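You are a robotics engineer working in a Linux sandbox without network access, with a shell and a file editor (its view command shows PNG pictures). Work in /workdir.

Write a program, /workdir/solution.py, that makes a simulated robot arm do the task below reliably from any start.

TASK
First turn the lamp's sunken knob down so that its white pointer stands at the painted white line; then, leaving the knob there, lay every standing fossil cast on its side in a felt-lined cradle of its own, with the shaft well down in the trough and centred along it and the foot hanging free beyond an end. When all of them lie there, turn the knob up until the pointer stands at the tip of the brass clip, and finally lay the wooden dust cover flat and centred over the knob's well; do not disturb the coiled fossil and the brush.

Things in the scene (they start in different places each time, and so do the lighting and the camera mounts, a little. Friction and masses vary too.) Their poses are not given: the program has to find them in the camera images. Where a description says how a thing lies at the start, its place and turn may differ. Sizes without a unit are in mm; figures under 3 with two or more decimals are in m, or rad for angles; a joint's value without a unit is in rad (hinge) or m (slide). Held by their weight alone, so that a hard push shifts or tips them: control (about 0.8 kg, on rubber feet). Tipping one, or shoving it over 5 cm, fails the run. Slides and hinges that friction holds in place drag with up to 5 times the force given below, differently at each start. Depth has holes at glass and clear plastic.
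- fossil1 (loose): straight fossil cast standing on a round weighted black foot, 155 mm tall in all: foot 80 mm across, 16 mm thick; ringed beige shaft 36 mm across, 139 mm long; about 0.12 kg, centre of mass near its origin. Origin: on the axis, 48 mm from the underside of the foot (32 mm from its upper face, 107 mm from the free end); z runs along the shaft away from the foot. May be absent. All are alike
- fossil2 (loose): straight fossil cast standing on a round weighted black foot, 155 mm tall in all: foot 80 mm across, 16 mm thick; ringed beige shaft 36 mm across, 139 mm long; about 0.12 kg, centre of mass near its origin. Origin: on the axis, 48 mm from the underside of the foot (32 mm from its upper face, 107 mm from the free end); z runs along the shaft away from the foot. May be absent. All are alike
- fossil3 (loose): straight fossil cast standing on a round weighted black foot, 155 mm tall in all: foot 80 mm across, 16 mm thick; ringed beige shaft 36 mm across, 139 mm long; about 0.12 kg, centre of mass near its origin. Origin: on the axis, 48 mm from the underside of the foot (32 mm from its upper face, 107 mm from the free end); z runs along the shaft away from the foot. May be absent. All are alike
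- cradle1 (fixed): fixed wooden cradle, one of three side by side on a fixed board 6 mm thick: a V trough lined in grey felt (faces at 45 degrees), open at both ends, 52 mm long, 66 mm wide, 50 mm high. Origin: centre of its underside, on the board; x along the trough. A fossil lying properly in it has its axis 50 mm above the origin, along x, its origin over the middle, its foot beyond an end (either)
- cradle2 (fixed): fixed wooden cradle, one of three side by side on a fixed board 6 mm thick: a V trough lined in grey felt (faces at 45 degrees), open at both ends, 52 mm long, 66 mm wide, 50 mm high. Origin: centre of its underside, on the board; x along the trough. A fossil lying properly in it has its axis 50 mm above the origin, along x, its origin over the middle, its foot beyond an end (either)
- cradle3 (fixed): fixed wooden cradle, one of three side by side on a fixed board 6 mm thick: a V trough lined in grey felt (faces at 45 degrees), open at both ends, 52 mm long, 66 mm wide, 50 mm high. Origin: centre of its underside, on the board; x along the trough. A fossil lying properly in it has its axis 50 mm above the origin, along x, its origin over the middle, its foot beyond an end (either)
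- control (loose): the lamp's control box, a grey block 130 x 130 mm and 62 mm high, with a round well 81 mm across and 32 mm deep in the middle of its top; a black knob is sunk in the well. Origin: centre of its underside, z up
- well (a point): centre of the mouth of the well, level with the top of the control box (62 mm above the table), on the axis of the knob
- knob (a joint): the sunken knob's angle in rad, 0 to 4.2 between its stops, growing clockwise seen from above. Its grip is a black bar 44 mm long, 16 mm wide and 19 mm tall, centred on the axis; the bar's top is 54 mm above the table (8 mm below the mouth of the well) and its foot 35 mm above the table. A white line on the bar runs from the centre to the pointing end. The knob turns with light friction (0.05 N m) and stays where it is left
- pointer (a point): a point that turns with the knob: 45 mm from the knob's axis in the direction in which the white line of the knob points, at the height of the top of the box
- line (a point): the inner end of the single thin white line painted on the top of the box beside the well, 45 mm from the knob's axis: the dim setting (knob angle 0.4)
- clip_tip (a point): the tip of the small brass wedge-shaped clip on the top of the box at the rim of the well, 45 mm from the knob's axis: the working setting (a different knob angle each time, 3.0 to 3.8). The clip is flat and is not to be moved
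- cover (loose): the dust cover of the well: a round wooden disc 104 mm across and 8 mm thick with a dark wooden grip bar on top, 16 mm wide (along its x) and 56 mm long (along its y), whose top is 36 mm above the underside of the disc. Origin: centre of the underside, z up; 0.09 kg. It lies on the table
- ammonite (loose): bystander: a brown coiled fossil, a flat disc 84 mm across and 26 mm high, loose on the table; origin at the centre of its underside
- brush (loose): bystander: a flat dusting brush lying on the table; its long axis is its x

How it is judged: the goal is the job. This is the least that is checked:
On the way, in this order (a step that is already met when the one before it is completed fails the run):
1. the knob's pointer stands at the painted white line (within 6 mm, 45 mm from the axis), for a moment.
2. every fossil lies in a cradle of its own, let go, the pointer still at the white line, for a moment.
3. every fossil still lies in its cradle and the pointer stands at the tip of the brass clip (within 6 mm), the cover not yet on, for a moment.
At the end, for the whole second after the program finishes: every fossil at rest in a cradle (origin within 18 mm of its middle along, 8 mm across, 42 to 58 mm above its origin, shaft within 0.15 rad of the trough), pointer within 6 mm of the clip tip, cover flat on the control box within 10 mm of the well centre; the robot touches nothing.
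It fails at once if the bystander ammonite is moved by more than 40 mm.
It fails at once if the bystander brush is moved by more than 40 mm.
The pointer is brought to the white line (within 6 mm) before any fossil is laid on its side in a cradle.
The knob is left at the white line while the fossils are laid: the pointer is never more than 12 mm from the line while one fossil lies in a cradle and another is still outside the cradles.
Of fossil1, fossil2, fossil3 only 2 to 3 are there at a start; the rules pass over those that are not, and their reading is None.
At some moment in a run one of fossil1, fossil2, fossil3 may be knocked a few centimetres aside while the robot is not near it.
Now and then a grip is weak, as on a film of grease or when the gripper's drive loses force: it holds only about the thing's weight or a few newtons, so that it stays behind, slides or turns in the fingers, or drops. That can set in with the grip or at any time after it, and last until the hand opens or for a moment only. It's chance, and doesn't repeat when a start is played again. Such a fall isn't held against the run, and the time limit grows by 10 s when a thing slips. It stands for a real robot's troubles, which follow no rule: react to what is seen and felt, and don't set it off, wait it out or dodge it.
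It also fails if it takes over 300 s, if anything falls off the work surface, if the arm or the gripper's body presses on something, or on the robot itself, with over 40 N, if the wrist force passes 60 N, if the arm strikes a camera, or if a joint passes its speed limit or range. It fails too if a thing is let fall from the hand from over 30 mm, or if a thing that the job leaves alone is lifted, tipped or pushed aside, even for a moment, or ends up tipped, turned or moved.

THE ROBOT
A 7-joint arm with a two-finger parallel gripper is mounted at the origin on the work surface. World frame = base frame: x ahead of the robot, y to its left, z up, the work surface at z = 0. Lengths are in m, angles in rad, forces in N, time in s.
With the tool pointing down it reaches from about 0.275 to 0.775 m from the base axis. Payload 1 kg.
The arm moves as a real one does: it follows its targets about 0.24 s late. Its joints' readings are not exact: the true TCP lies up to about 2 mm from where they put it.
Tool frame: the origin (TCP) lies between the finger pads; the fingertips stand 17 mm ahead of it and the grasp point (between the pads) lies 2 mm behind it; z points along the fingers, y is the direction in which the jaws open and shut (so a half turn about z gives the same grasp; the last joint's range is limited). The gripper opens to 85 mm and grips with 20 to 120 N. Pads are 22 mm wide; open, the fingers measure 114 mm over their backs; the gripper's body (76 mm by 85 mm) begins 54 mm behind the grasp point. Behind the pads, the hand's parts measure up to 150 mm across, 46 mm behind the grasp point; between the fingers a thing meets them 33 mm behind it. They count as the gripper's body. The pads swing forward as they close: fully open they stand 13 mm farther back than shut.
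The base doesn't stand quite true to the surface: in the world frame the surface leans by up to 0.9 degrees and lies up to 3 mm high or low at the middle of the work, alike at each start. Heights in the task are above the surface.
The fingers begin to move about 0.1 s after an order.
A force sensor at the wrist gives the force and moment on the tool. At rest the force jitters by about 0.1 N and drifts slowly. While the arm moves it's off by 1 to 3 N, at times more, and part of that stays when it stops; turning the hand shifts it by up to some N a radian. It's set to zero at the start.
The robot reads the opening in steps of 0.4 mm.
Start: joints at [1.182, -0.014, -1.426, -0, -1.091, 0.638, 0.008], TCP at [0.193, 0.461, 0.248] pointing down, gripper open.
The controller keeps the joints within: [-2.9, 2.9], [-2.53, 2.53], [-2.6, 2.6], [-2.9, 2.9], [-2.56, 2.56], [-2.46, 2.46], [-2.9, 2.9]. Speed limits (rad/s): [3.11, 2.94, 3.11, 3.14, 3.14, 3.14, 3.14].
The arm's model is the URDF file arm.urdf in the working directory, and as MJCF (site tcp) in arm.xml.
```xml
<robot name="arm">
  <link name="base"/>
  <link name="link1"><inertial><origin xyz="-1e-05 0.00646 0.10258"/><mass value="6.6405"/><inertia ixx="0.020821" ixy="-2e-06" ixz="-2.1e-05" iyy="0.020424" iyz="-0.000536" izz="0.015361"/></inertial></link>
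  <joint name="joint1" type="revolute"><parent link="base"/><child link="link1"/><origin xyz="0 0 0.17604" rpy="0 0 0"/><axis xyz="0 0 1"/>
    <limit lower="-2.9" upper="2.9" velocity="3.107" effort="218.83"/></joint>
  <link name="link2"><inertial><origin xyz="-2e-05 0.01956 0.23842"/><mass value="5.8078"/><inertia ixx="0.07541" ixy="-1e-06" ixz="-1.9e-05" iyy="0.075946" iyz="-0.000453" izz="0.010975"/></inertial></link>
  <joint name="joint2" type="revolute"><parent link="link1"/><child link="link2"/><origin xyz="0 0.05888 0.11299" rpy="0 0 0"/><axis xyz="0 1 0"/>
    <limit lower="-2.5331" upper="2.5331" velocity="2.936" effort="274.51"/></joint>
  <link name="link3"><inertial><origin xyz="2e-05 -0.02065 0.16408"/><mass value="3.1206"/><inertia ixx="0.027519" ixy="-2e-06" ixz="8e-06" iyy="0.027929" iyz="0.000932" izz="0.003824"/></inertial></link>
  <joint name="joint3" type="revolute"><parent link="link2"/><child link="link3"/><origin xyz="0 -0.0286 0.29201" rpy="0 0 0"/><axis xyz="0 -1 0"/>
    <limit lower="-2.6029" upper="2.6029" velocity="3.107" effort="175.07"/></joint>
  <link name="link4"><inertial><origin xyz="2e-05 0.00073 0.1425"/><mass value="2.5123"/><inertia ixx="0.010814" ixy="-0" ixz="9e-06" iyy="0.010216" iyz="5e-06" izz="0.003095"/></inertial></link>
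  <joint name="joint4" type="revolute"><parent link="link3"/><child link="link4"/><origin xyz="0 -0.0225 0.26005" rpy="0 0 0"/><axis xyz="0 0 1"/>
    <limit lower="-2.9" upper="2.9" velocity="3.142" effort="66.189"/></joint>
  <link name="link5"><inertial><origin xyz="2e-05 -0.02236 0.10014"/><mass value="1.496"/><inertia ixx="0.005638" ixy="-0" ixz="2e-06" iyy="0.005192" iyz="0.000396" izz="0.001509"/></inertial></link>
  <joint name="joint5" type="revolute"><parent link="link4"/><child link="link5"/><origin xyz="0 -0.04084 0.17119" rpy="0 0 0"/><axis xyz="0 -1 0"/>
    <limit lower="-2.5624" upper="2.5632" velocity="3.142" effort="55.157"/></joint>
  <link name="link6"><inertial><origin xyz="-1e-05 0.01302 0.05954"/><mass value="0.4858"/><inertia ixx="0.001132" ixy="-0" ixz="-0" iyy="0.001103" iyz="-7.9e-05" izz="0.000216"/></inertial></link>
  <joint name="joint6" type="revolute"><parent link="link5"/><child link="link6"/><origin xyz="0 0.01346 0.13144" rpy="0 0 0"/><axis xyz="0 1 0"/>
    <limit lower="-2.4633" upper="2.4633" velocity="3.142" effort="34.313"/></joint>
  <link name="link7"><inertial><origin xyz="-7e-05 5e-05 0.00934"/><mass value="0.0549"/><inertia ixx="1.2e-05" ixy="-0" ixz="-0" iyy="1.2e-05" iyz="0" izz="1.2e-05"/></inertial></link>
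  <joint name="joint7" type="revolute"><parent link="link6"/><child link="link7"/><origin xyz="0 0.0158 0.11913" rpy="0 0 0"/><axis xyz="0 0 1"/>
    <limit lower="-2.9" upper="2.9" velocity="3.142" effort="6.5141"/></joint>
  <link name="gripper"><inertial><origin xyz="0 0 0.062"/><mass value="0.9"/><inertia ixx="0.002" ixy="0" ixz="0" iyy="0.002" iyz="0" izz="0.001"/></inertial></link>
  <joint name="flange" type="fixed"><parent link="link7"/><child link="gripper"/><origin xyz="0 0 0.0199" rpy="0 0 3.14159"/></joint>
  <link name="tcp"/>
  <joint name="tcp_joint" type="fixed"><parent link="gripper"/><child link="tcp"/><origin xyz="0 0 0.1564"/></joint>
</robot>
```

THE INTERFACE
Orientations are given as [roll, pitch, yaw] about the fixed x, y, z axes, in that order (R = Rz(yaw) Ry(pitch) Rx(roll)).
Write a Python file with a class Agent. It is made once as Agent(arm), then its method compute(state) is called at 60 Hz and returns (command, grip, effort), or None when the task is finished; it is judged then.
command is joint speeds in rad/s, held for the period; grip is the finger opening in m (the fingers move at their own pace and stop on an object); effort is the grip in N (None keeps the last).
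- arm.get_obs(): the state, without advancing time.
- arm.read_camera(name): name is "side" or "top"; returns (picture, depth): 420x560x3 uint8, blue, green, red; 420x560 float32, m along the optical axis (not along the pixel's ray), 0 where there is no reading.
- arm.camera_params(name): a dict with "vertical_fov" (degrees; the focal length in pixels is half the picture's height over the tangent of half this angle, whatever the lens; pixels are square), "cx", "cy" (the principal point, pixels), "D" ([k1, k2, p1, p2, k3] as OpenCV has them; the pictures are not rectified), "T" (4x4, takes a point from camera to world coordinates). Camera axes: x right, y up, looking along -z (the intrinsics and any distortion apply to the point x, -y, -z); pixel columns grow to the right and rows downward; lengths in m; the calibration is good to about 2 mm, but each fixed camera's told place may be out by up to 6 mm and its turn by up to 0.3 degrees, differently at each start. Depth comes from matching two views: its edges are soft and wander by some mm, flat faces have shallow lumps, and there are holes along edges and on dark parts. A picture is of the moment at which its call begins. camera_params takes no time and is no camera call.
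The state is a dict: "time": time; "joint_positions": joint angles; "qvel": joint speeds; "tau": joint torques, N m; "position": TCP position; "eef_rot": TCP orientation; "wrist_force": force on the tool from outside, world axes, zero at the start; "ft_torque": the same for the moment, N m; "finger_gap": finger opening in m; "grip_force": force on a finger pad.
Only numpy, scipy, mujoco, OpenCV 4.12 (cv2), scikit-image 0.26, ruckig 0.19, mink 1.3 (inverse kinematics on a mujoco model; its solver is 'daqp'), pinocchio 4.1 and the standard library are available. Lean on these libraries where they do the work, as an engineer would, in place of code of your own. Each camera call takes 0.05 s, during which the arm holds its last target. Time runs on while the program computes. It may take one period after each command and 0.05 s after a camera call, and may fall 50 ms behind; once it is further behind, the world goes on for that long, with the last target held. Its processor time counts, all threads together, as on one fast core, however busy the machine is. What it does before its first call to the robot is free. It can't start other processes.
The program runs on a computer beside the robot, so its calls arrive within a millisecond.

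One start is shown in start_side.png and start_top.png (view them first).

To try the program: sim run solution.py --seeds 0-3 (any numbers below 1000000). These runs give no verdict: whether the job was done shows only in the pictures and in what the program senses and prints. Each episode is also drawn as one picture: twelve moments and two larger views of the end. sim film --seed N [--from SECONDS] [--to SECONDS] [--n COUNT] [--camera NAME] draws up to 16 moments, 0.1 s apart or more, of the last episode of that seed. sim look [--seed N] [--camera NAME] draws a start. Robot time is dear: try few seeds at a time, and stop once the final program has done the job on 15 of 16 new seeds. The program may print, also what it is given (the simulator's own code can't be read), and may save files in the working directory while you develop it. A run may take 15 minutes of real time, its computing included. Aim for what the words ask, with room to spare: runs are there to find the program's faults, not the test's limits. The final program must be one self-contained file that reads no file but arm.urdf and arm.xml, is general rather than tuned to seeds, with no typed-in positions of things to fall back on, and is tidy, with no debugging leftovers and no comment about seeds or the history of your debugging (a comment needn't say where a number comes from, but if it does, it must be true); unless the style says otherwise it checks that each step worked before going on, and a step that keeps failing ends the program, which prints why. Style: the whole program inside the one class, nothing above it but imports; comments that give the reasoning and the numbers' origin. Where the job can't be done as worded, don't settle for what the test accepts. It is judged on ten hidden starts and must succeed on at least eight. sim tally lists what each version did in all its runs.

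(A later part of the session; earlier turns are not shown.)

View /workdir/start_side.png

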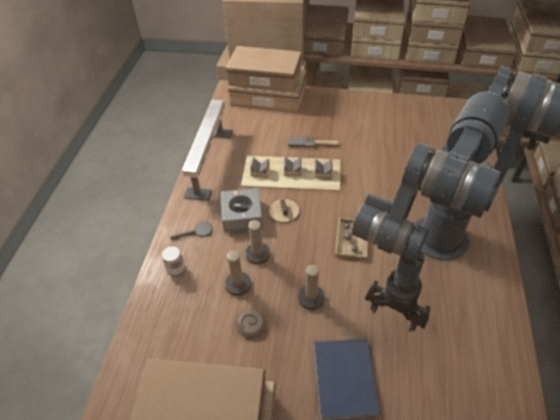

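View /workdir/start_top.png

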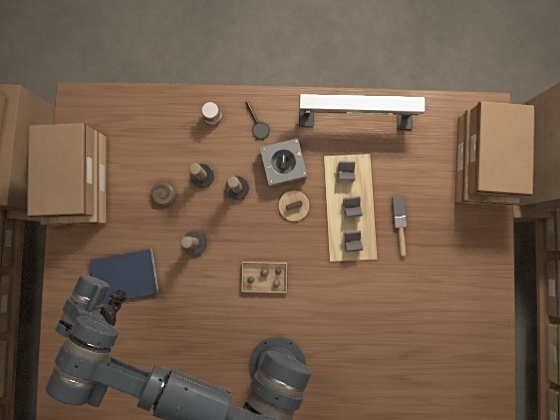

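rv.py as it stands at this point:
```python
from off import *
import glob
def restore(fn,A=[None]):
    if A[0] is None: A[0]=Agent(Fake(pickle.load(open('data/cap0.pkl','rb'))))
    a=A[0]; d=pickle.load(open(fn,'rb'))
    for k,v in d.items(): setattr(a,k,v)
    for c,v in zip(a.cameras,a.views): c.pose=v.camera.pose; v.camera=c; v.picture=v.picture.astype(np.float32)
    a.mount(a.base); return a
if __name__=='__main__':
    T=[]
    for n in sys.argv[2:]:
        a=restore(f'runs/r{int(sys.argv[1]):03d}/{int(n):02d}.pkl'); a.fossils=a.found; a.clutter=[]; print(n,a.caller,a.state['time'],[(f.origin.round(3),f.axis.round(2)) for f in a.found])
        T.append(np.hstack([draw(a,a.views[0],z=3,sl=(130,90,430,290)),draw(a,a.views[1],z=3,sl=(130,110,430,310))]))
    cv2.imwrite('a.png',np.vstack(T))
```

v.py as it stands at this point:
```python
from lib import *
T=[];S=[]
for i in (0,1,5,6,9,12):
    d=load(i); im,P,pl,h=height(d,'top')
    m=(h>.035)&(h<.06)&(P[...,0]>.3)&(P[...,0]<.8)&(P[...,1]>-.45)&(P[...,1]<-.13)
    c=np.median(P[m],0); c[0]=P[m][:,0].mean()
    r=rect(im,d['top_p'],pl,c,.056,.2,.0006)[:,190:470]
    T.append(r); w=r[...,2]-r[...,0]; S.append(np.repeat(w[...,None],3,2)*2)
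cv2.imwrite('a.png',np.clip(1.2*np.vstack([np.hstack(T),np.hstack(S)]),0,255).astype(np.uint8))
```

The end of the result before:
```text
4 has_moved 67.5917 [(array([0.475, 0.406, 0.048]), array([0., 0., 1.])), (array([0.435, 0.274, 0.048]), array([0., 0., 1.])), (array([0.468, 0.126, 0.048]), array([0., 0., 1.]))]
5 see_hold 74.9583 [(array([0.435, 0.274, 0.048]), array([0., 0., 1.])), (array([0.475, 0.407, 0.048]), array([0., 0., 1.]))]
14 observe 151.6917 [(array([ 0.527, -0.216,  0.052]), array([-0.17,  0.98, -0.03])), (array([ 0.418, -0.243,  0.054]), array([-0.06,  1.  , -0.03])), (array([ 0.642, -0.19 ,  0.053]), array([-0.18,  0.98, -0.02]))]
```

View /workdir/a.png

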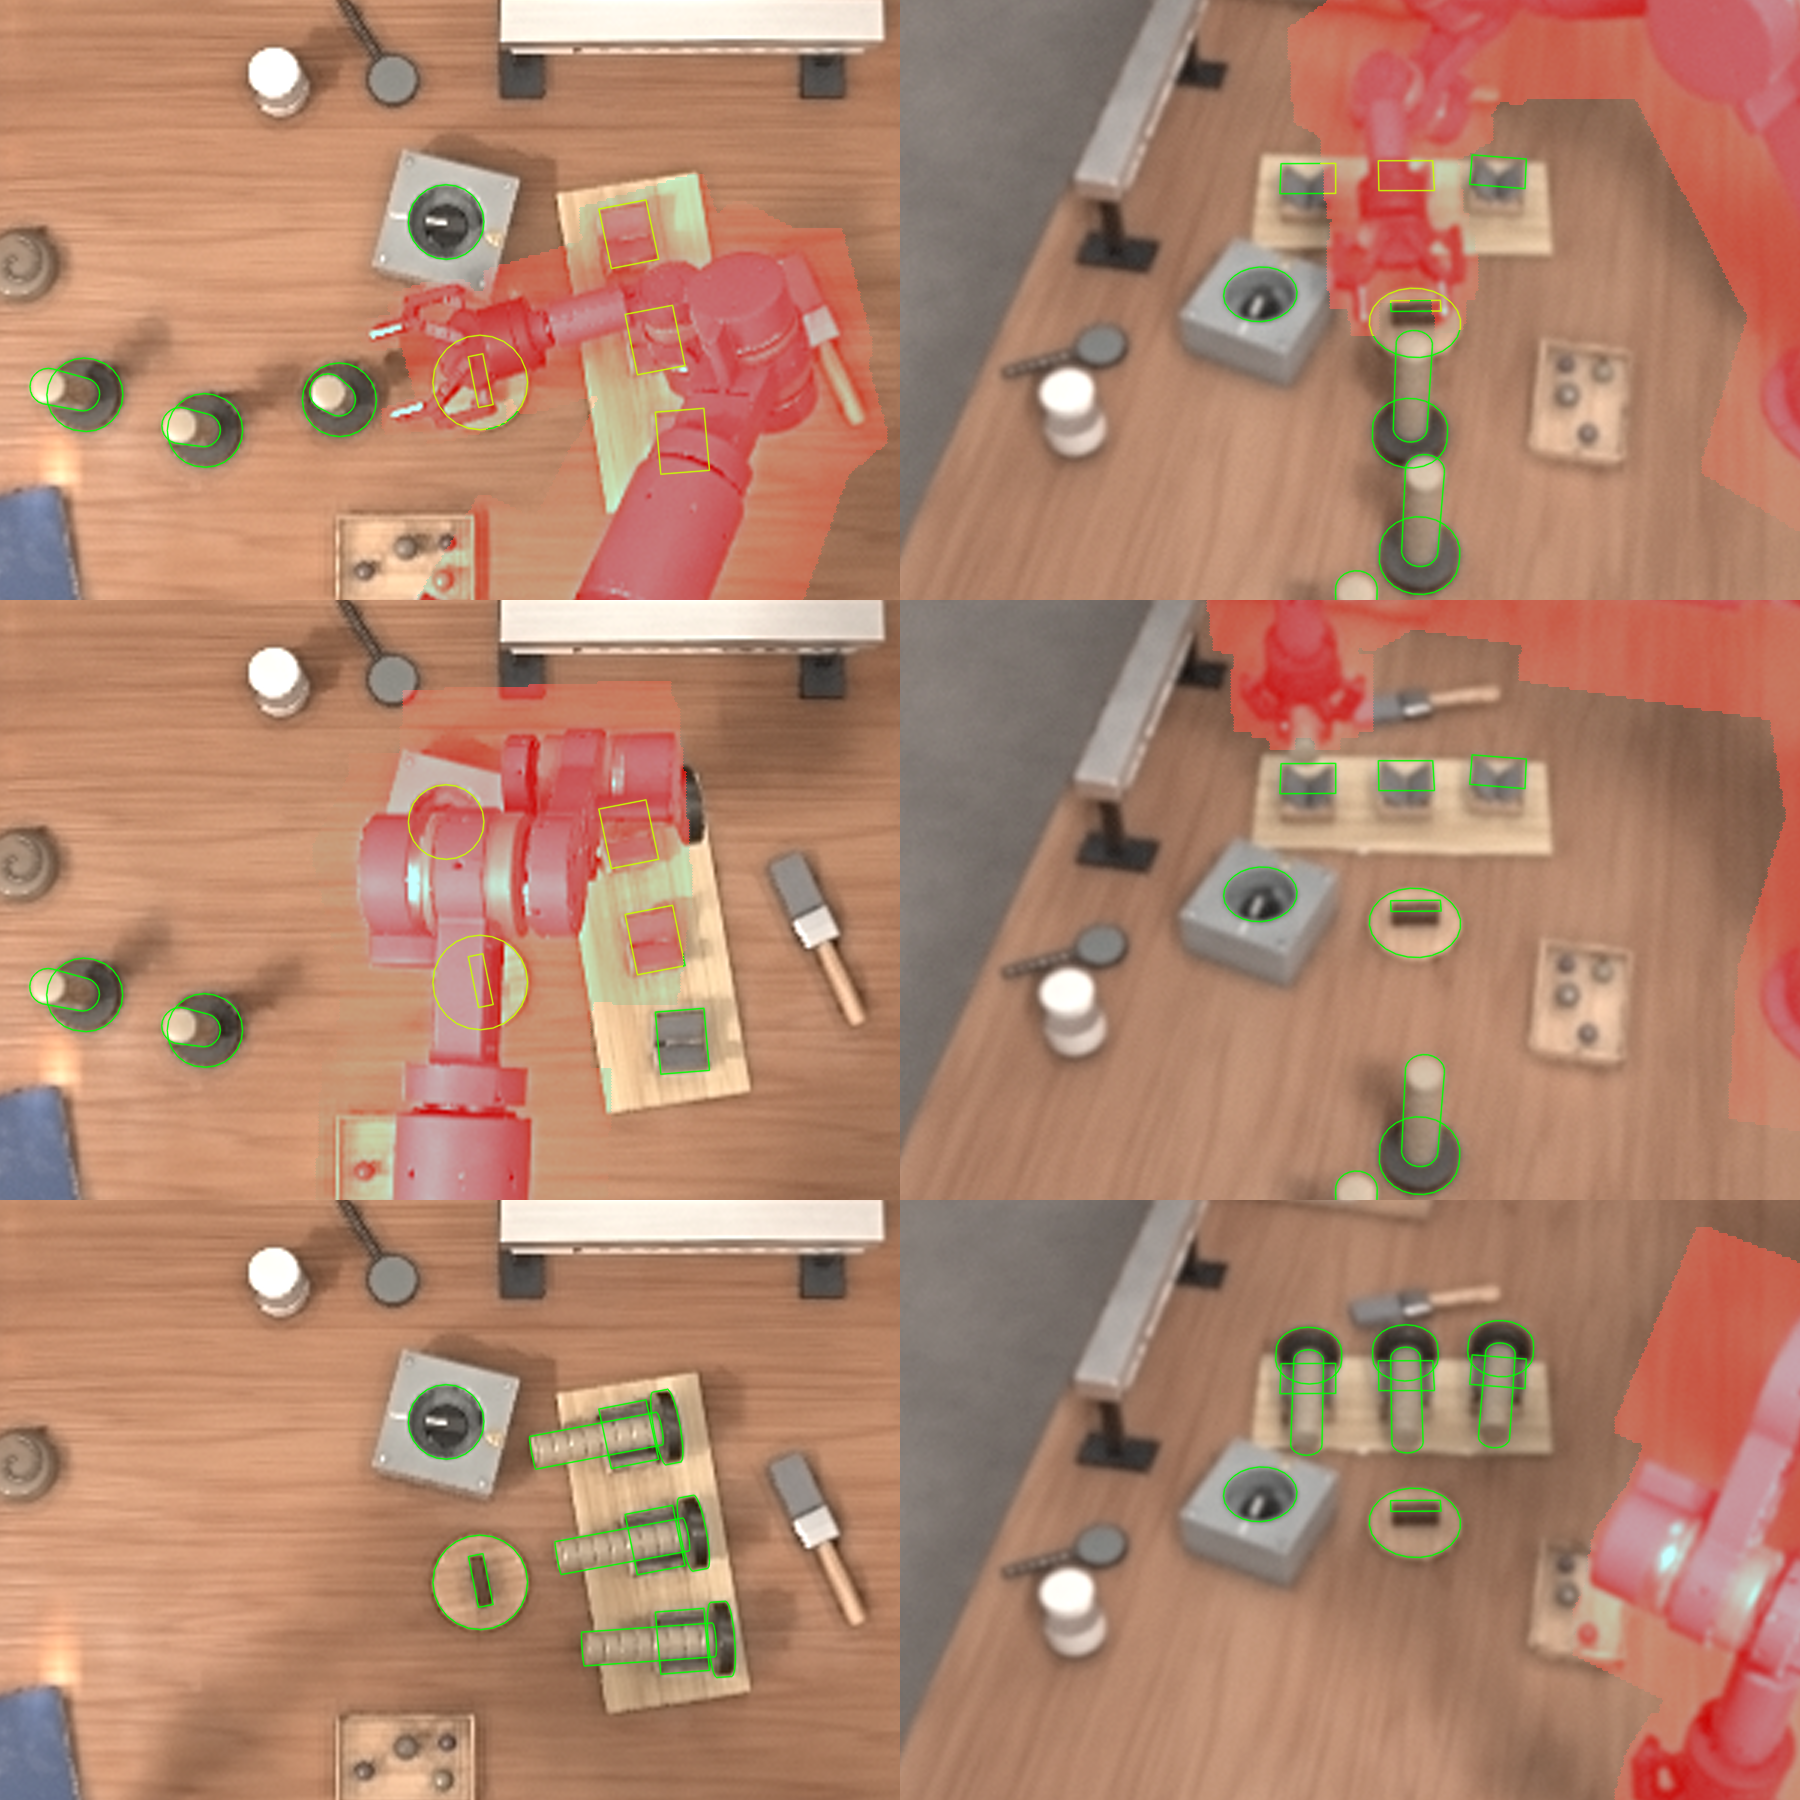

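```bash
cd /workdir; cat > v.py <<'E'
from rv import *
L=np.load('runs/r000/log.npy')
def show(a,b,st):
    for r in L[(L[:,0]>a)&(L[:,0]<b)][::st]: print('%.2f'%r[0],(r[1:4]*1000).round(1),r[4:7].round(1),r[7:10].round(2),round(r[10]*1000,1),round(r[11],1),r[12],r[-1].round(2))
show(157.5,168,15); print(); show(118.5,121.5,8)
for n in (1,2,3,14,15,16):
    a=restore(f'runs/r000/{n:02d}.pkl'); d=a.read_dial(a.views[0]); print(n,'ptr heading %.3f line heading %.3f clip %.3f'%(d.heading,d.heading+d.pointer-.4,d.clip))
# link extents
P={}
for fn in sorted(glob.glob('runs/r000/*.pkl')):
    a=restore(fn); a.kinematics.update(a.state['joint_positions']); D=a.kinematics.data
    for v in a.views:
        p=a.points(v)[v.solid&~v.free]; p=p[p[:,2]>.2]
        for b in range(3,8): P.setdefault(b,[]).append((p-D.xpos[b])@D.xmat[b].reshape(3,3))
im=np.zeros((800,1600),np.float32)
for k,b in enumerate((4,5,6,7)):
    p=np.concatenate(P[b]); p=p[(abs(p)<.199).all(1)]
    for j in (0,1): np.add.at(im,((200-p[:,2]*1000).astype(int)+400*j,(200+p[:,1-j]*1000).astype(int)+400*k),1)
im=np.clip(cv2.GaussianBlur(im,(0,0),1)*60,0,255).astype(np.uint8); im[::50]=90; im[:,::50]=90; cv2.imwrite('a.png',im)
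E
python3 v.py
```

View /workdir/a.png

```text
157.51 [656.3   8.3  82.1] [-1.2  0.2  0.4] [0.01 0.05 0.  ] 32.0 0.0 0.032 -1.41
157.76 [656.3   8.2  78.4] [-1.6  0.4  0.7] [ 0.02  0.05 -0.01] 32.0 0.0 0.032 -1.41
158.01 [656.3   8.1  74.7] [-1.4  0.2  0.1] [0.01 0.05 0.  ] 32.0 0.0 0.032 -1.41
158.26 [656.2   8.1  70.9] [-1.8  0.1  0.3] [-0.01  0.05  0.  ] 32.0 0.0 0.032 -1.41
158.51 [656.2   8.   67.2] [-1.   0.2  0. ] [0.   0.05 0.01] 32.0 0.0 0.032 -1.41
158.76 [656.2   8.   63.4] [-1.3  0.6  0.1] [0.02 0.06 0.01] 32.0 0.0 0.032 -1.41
159.01 [656.1   7.9  59.8] [-1.4  0.7  0.1] [0.01 0.04 0.  ] 32.0 0.0 0.032 -1.41
159.26 [656.1   7.9  57.5] [-1.7  0.2  0.1] [-0.    0.05  0.01] 32.0 0.0 0.032 -1.41
159.51 [656.1   7.9  57.1] [-1.4  0.2  0.1] [-0.01  0.06  0.01] 32.0 0.0 0.032 -1.41
159.76 [656.1   7.9  56.9] [-1.4  0.1  0.3] [-0.01  0.06  0.01] 32.0 0.0 0.032 -1.41
160.01 [656.1   7.9  56.9] [-1.5  0.1  0.3] [-0.01  0.05  0.01] 32.0 0.0 0.0 -1.41
160.26 [656.2   7.9  57. ] [-2.6 -0.3  6.5] [-0.06  0.27  0.12] 15.1 32.5 0.0 -1.41
160.51 [656.2   7.9  57. ] [-2.7 -0.1  5.8] [-0.04  0.29  0.1 ] 15.1 32.4 0.0 -1.41
160.76 [656.2   7.9  57. ] [-1.7 -0.7  5.2] [-0.08  0.14  0.14] 15.1 32.5 0.0 -1.4
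161.01 [656.4   7.9  57. ] [-0.8 -1.6  5. ] [-0.29  0.07  0.13] 15.1 32.4 0.0 -1.31
161.26 [656.8   7.7  57. ] [ 1.2 -2.1  3.2] [-0.37 -0.21  0.14] 15.1 32.2 0.0 -1.14
161.51 [657.1   7.5  57. ] [ 1.6 -2.6  1.7] [-0.52 -0.4   0.13] 15.1 32.1 0.0 -0.94
161.76 [657.2   7.5  57. ] [ 3.4 -3.   0.3] [-0.47 -0.47  0.13] 15.1 32.1 0.0 -0.74
162.01 [657.2   7.5  57. ] [ 3.9 -3.5  1.3] [-0.58 -0.43  0.12] 15.1 32.1 0.0 -0.54
162.26 [657.2   7.5  57. ] [ 3.7 -4.9  0.9] [-0.69 -0.36  0.12] 15.1 32.1 0.0 -0.34
162.51 [657.2   7.4  57. ] [ 4.9 -6.1  0.6] [-0.65 -0.35  0.1 ] 15.1 32.2 0.0 -0.14
162.76 [657.1   7.3  57. ] [ 3.9 -8.   1.1] [-0.85 -0.17  0.09] 15.1 32.2 0.0 0.06
163.01 [657.1   7.3  57. ] [ 2.9 -7.6  1.3] [-0.86 -0.01  0.11] 15.1 32.2 0.0 0.26
163.26 [657.1   7.3  57. ] [ 2.1 -8.4  1.8] [-0.89  0.09  0.09] 15.1 32.3 0.0 0.46
163.51 [657.1   7.3  57. ] [ 2.3 -9.   2.3] [-0.89  0.24  0.08] 15.1 32.3 0.0 0.66
163.76 [657.1   7.3  57. ] [ 0.6 -8.7  2.8] [-0.83  0.37  0.07] 15.1 32.3 0.0 0.86
164.01 [657.1   7.3  57. ] [ -0.7 -10.    1.9] [-0.78  0.49  0.05] 15.1 32.3 0.0 1.06
164.26 [657.1   7.4  57. ] [ -2.  -10.2   2. ] [-0.67  0.56  0.06] 15.1 32.4 0.0 1.26
164.51 [657.1   7.4  57. ] [ -2.7 -10.2   2.3] [-0.56  0.64  0.06] 15.1 32.3 0.0 1.46
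164.76 [657.1   7.4  57. ] [-4.5 -9.2  2.6] [-0.44  0.68  0.07] 15.1 32.3 0.0 1.66
165.01 [657.1   7.4  57. ] [-4.4 -9.5  3.4] [-0.36  0.69  0.07] 15.1 32.3 0.0 1.82
165.26 [657.1   7.4  57. ] [-4.8 -8.9  2.8] [-0.31  0.7   0.07] 15.1 32.3 0.0 1.9
165.51 [657.    7.4  57. ] [-2.8 -8.7  1.9] [-0.29  0.33  0.05] 15.1 32.2 0.0 1.91
165.76 [657.    7.4  57. ] [-1.1 -8.7  0.8] [-0.3  -0.06  0.05] 15.1 32.0 0.03 1.92
166.01 [656.4   7.3  57. ] [-1.6 -9.6 -0.1] [-0.33  0.06 -0.08] 30.1 0.0 0.03 1.92
166.26 [656.2   7.4  56.9] [-1.6 -9.5  0.1] [-0.33  0.06 -0.08] 30.1 0.0 0.03 1.92
166.51 [655.    7.3  56.8] [-1.5 -9.2 -0.3] [-0.33  0.06 -0.06] 30.1 0.0 0.03 1.92
166.76 [654.    7.3  62.3] [-1.2 -9.3 -0.7] [-0.33  0.06 -0.07] 30.1 0.0 0.03 1.92
167.01 [656.3   7.4  79.8] [-1.1 -9.1 -0.3] [-0.33  0.06 -0.07] 30.1 0.0 0.03 1.92
167.26 [656.5   7.4  92. ] [-1.9 -9.6  0.2] [-0.33  0.06 -0.08] 30.1 0.0 0.03 1.92
167.51 [656.3   7.4  96.4] [-1.8 -9.7  0.1] [-0.34  0.07 -0.09] 30.1 0.0 0.03 1.92
167.76 [655.2   7.3 105.2] [-1.4 -9.3 -1. ] [-0.32  0.05 -0.07] 30.1 0.0 0.03 1.92

118.51 [476.2 405.6 109.3] [ 0.3 -5.2 -4.4] [-0.82 -0.2  -0.  ] 74.9 0.0 0.075 0.91
118.64 [476.1 405.8 109.3] [ 0.4 -5.2 -4.3] [-0.8  -0.2  -0.01] 74.9 0.0 0.075 0.91
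118.78 [476.  405.9 109.2] [ 0.4 -5.2 -4.4] [-0.8  -0.2   0.01] 74.9 0.0 0.075 0.91
118.91 [476.  406.  109.2] [ 0.5 -5.1 -4.4] [-0.82 -0.2  -0.  ] 74.9 0.0 0.075 0.91
119.04 [476.  406.  109.2] [ 0.4 -5.1 -4.3] [-0.8  -0.2  -0.01] 74.9 0.0 0.0 0.91
119.17 [475.9 406.1 109.2] [ 0.3 -5.1 -4.3] [-0.8  -0.21 -0.01] 71.4 0.0 0.0 0.91
119.31 [475.9 406.1 109.2] [ 0.3 -5.3 -4.4] [-0.81 -0.2  -0.  ] 52.5 0.0 0.0 0.91
119.44 [476.  406.1 109.3] [ 0.6 -5.1 -3.9] [-0.76 -0.19  0.01] 34.4 61.1 0.0 0.91
119.58 [476.  406.1 109.3] [ 0.2 -5.3 -4.5] [-0.83 -0.24  0.01] 34.4 60.8 0.0 0.91
119.71 [476.  406.1 109.2] [ 0.1 -5.2 -5. ] [-0.92 -0.24  0.02] 35.5 14.3 0.0 0.91
119.84 [476.  406.1 109.2] [ 0.4 -5.  -4.5] [-0.79 -0.22  0.  ] 35.5 9.0 0.0 0.91
119.97 [475.7 406.1 110.2] [ 0.9 -4.6 -5.4] [-0.98 -0.31 -0.03] 35.5 8.9 0.0 0.92
120.11 [474.8 406.7 124.1] [ 0.5 -4.9 -5.7] [-0.95 -0.3  -0.01] 35.5 9.0 0.0 0.94
120.24 [474.9 407.6 147.9] [-0.3 -4.3 -6.8] [-0.91 -0.23  0.03] 35.5 7.3 0.0 0.97
120.38 [475.8 407.8 172.5] [-0.4 -5.1 -3.9] [-0.81 -0.2   0.  ] 27.0 0.0 0.0 1.01
120.51 [476.5 407.3 191.9] [ 0.3 -4.7 -3.9] [-0.77 -0.18 -0.  ] 5.8 0.0 0.0 1.04
120.64 [476.8 406.7 202.5] [ 1.1 -5.2 -4. ] [-0.78 -0.2   0.01] 0.0 0.0 0.0 1.06
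120.78 [476.5 406.4 206.3] [ 0.7 -5.4 -4.5] [-0.8 -0.2 -0. ] 0.0 0.0 0.0 1.06
120.91 [476.1 406.2 207.7] [-0.1 -5.1 -4.6] [-0.82 -0.18  0.02] 0.0 0.0 0.0 1.07
121.04 [476.  406.2 208.5] [ 0.4 -5.4 -4.3] [-0.82 -0.2  -0.  ] 0.0 0.0 0.0 1.07
121.17 [475.9 406.1 209. ] [ 0.3 -5.3 -4.3] [-0.81 -0.2   0.01] 0.0 0.0 0.0 1.07
121.31 [475.9 406.1 209.2] [ 0.2 -5.3 -4.4] [-0.82 -0.21 -0.  ] 0.0 0.0 0.0 1.07
121.44 [475.9 406.1 209.3] [ 0.3 -5.1 -4.3] [-0.82 -0.2  -0.01] 0.0 0.0 0.0 1.07
1 ptr heading 5.600 line heading 7.719 clip 3.731
2 ptr heading 1.376 line heading 1.446 clip 3.742
3 ptr heading 1.420 line heading 1.448 clip 3.744
14 ptr heading 1.431 line heading 1.450 clip 3.748
15 ptr heading 4.452 line heading 7.674 clip 3.724
16 ptr heading 4.363 line heading 7.685 clip 3.733
```

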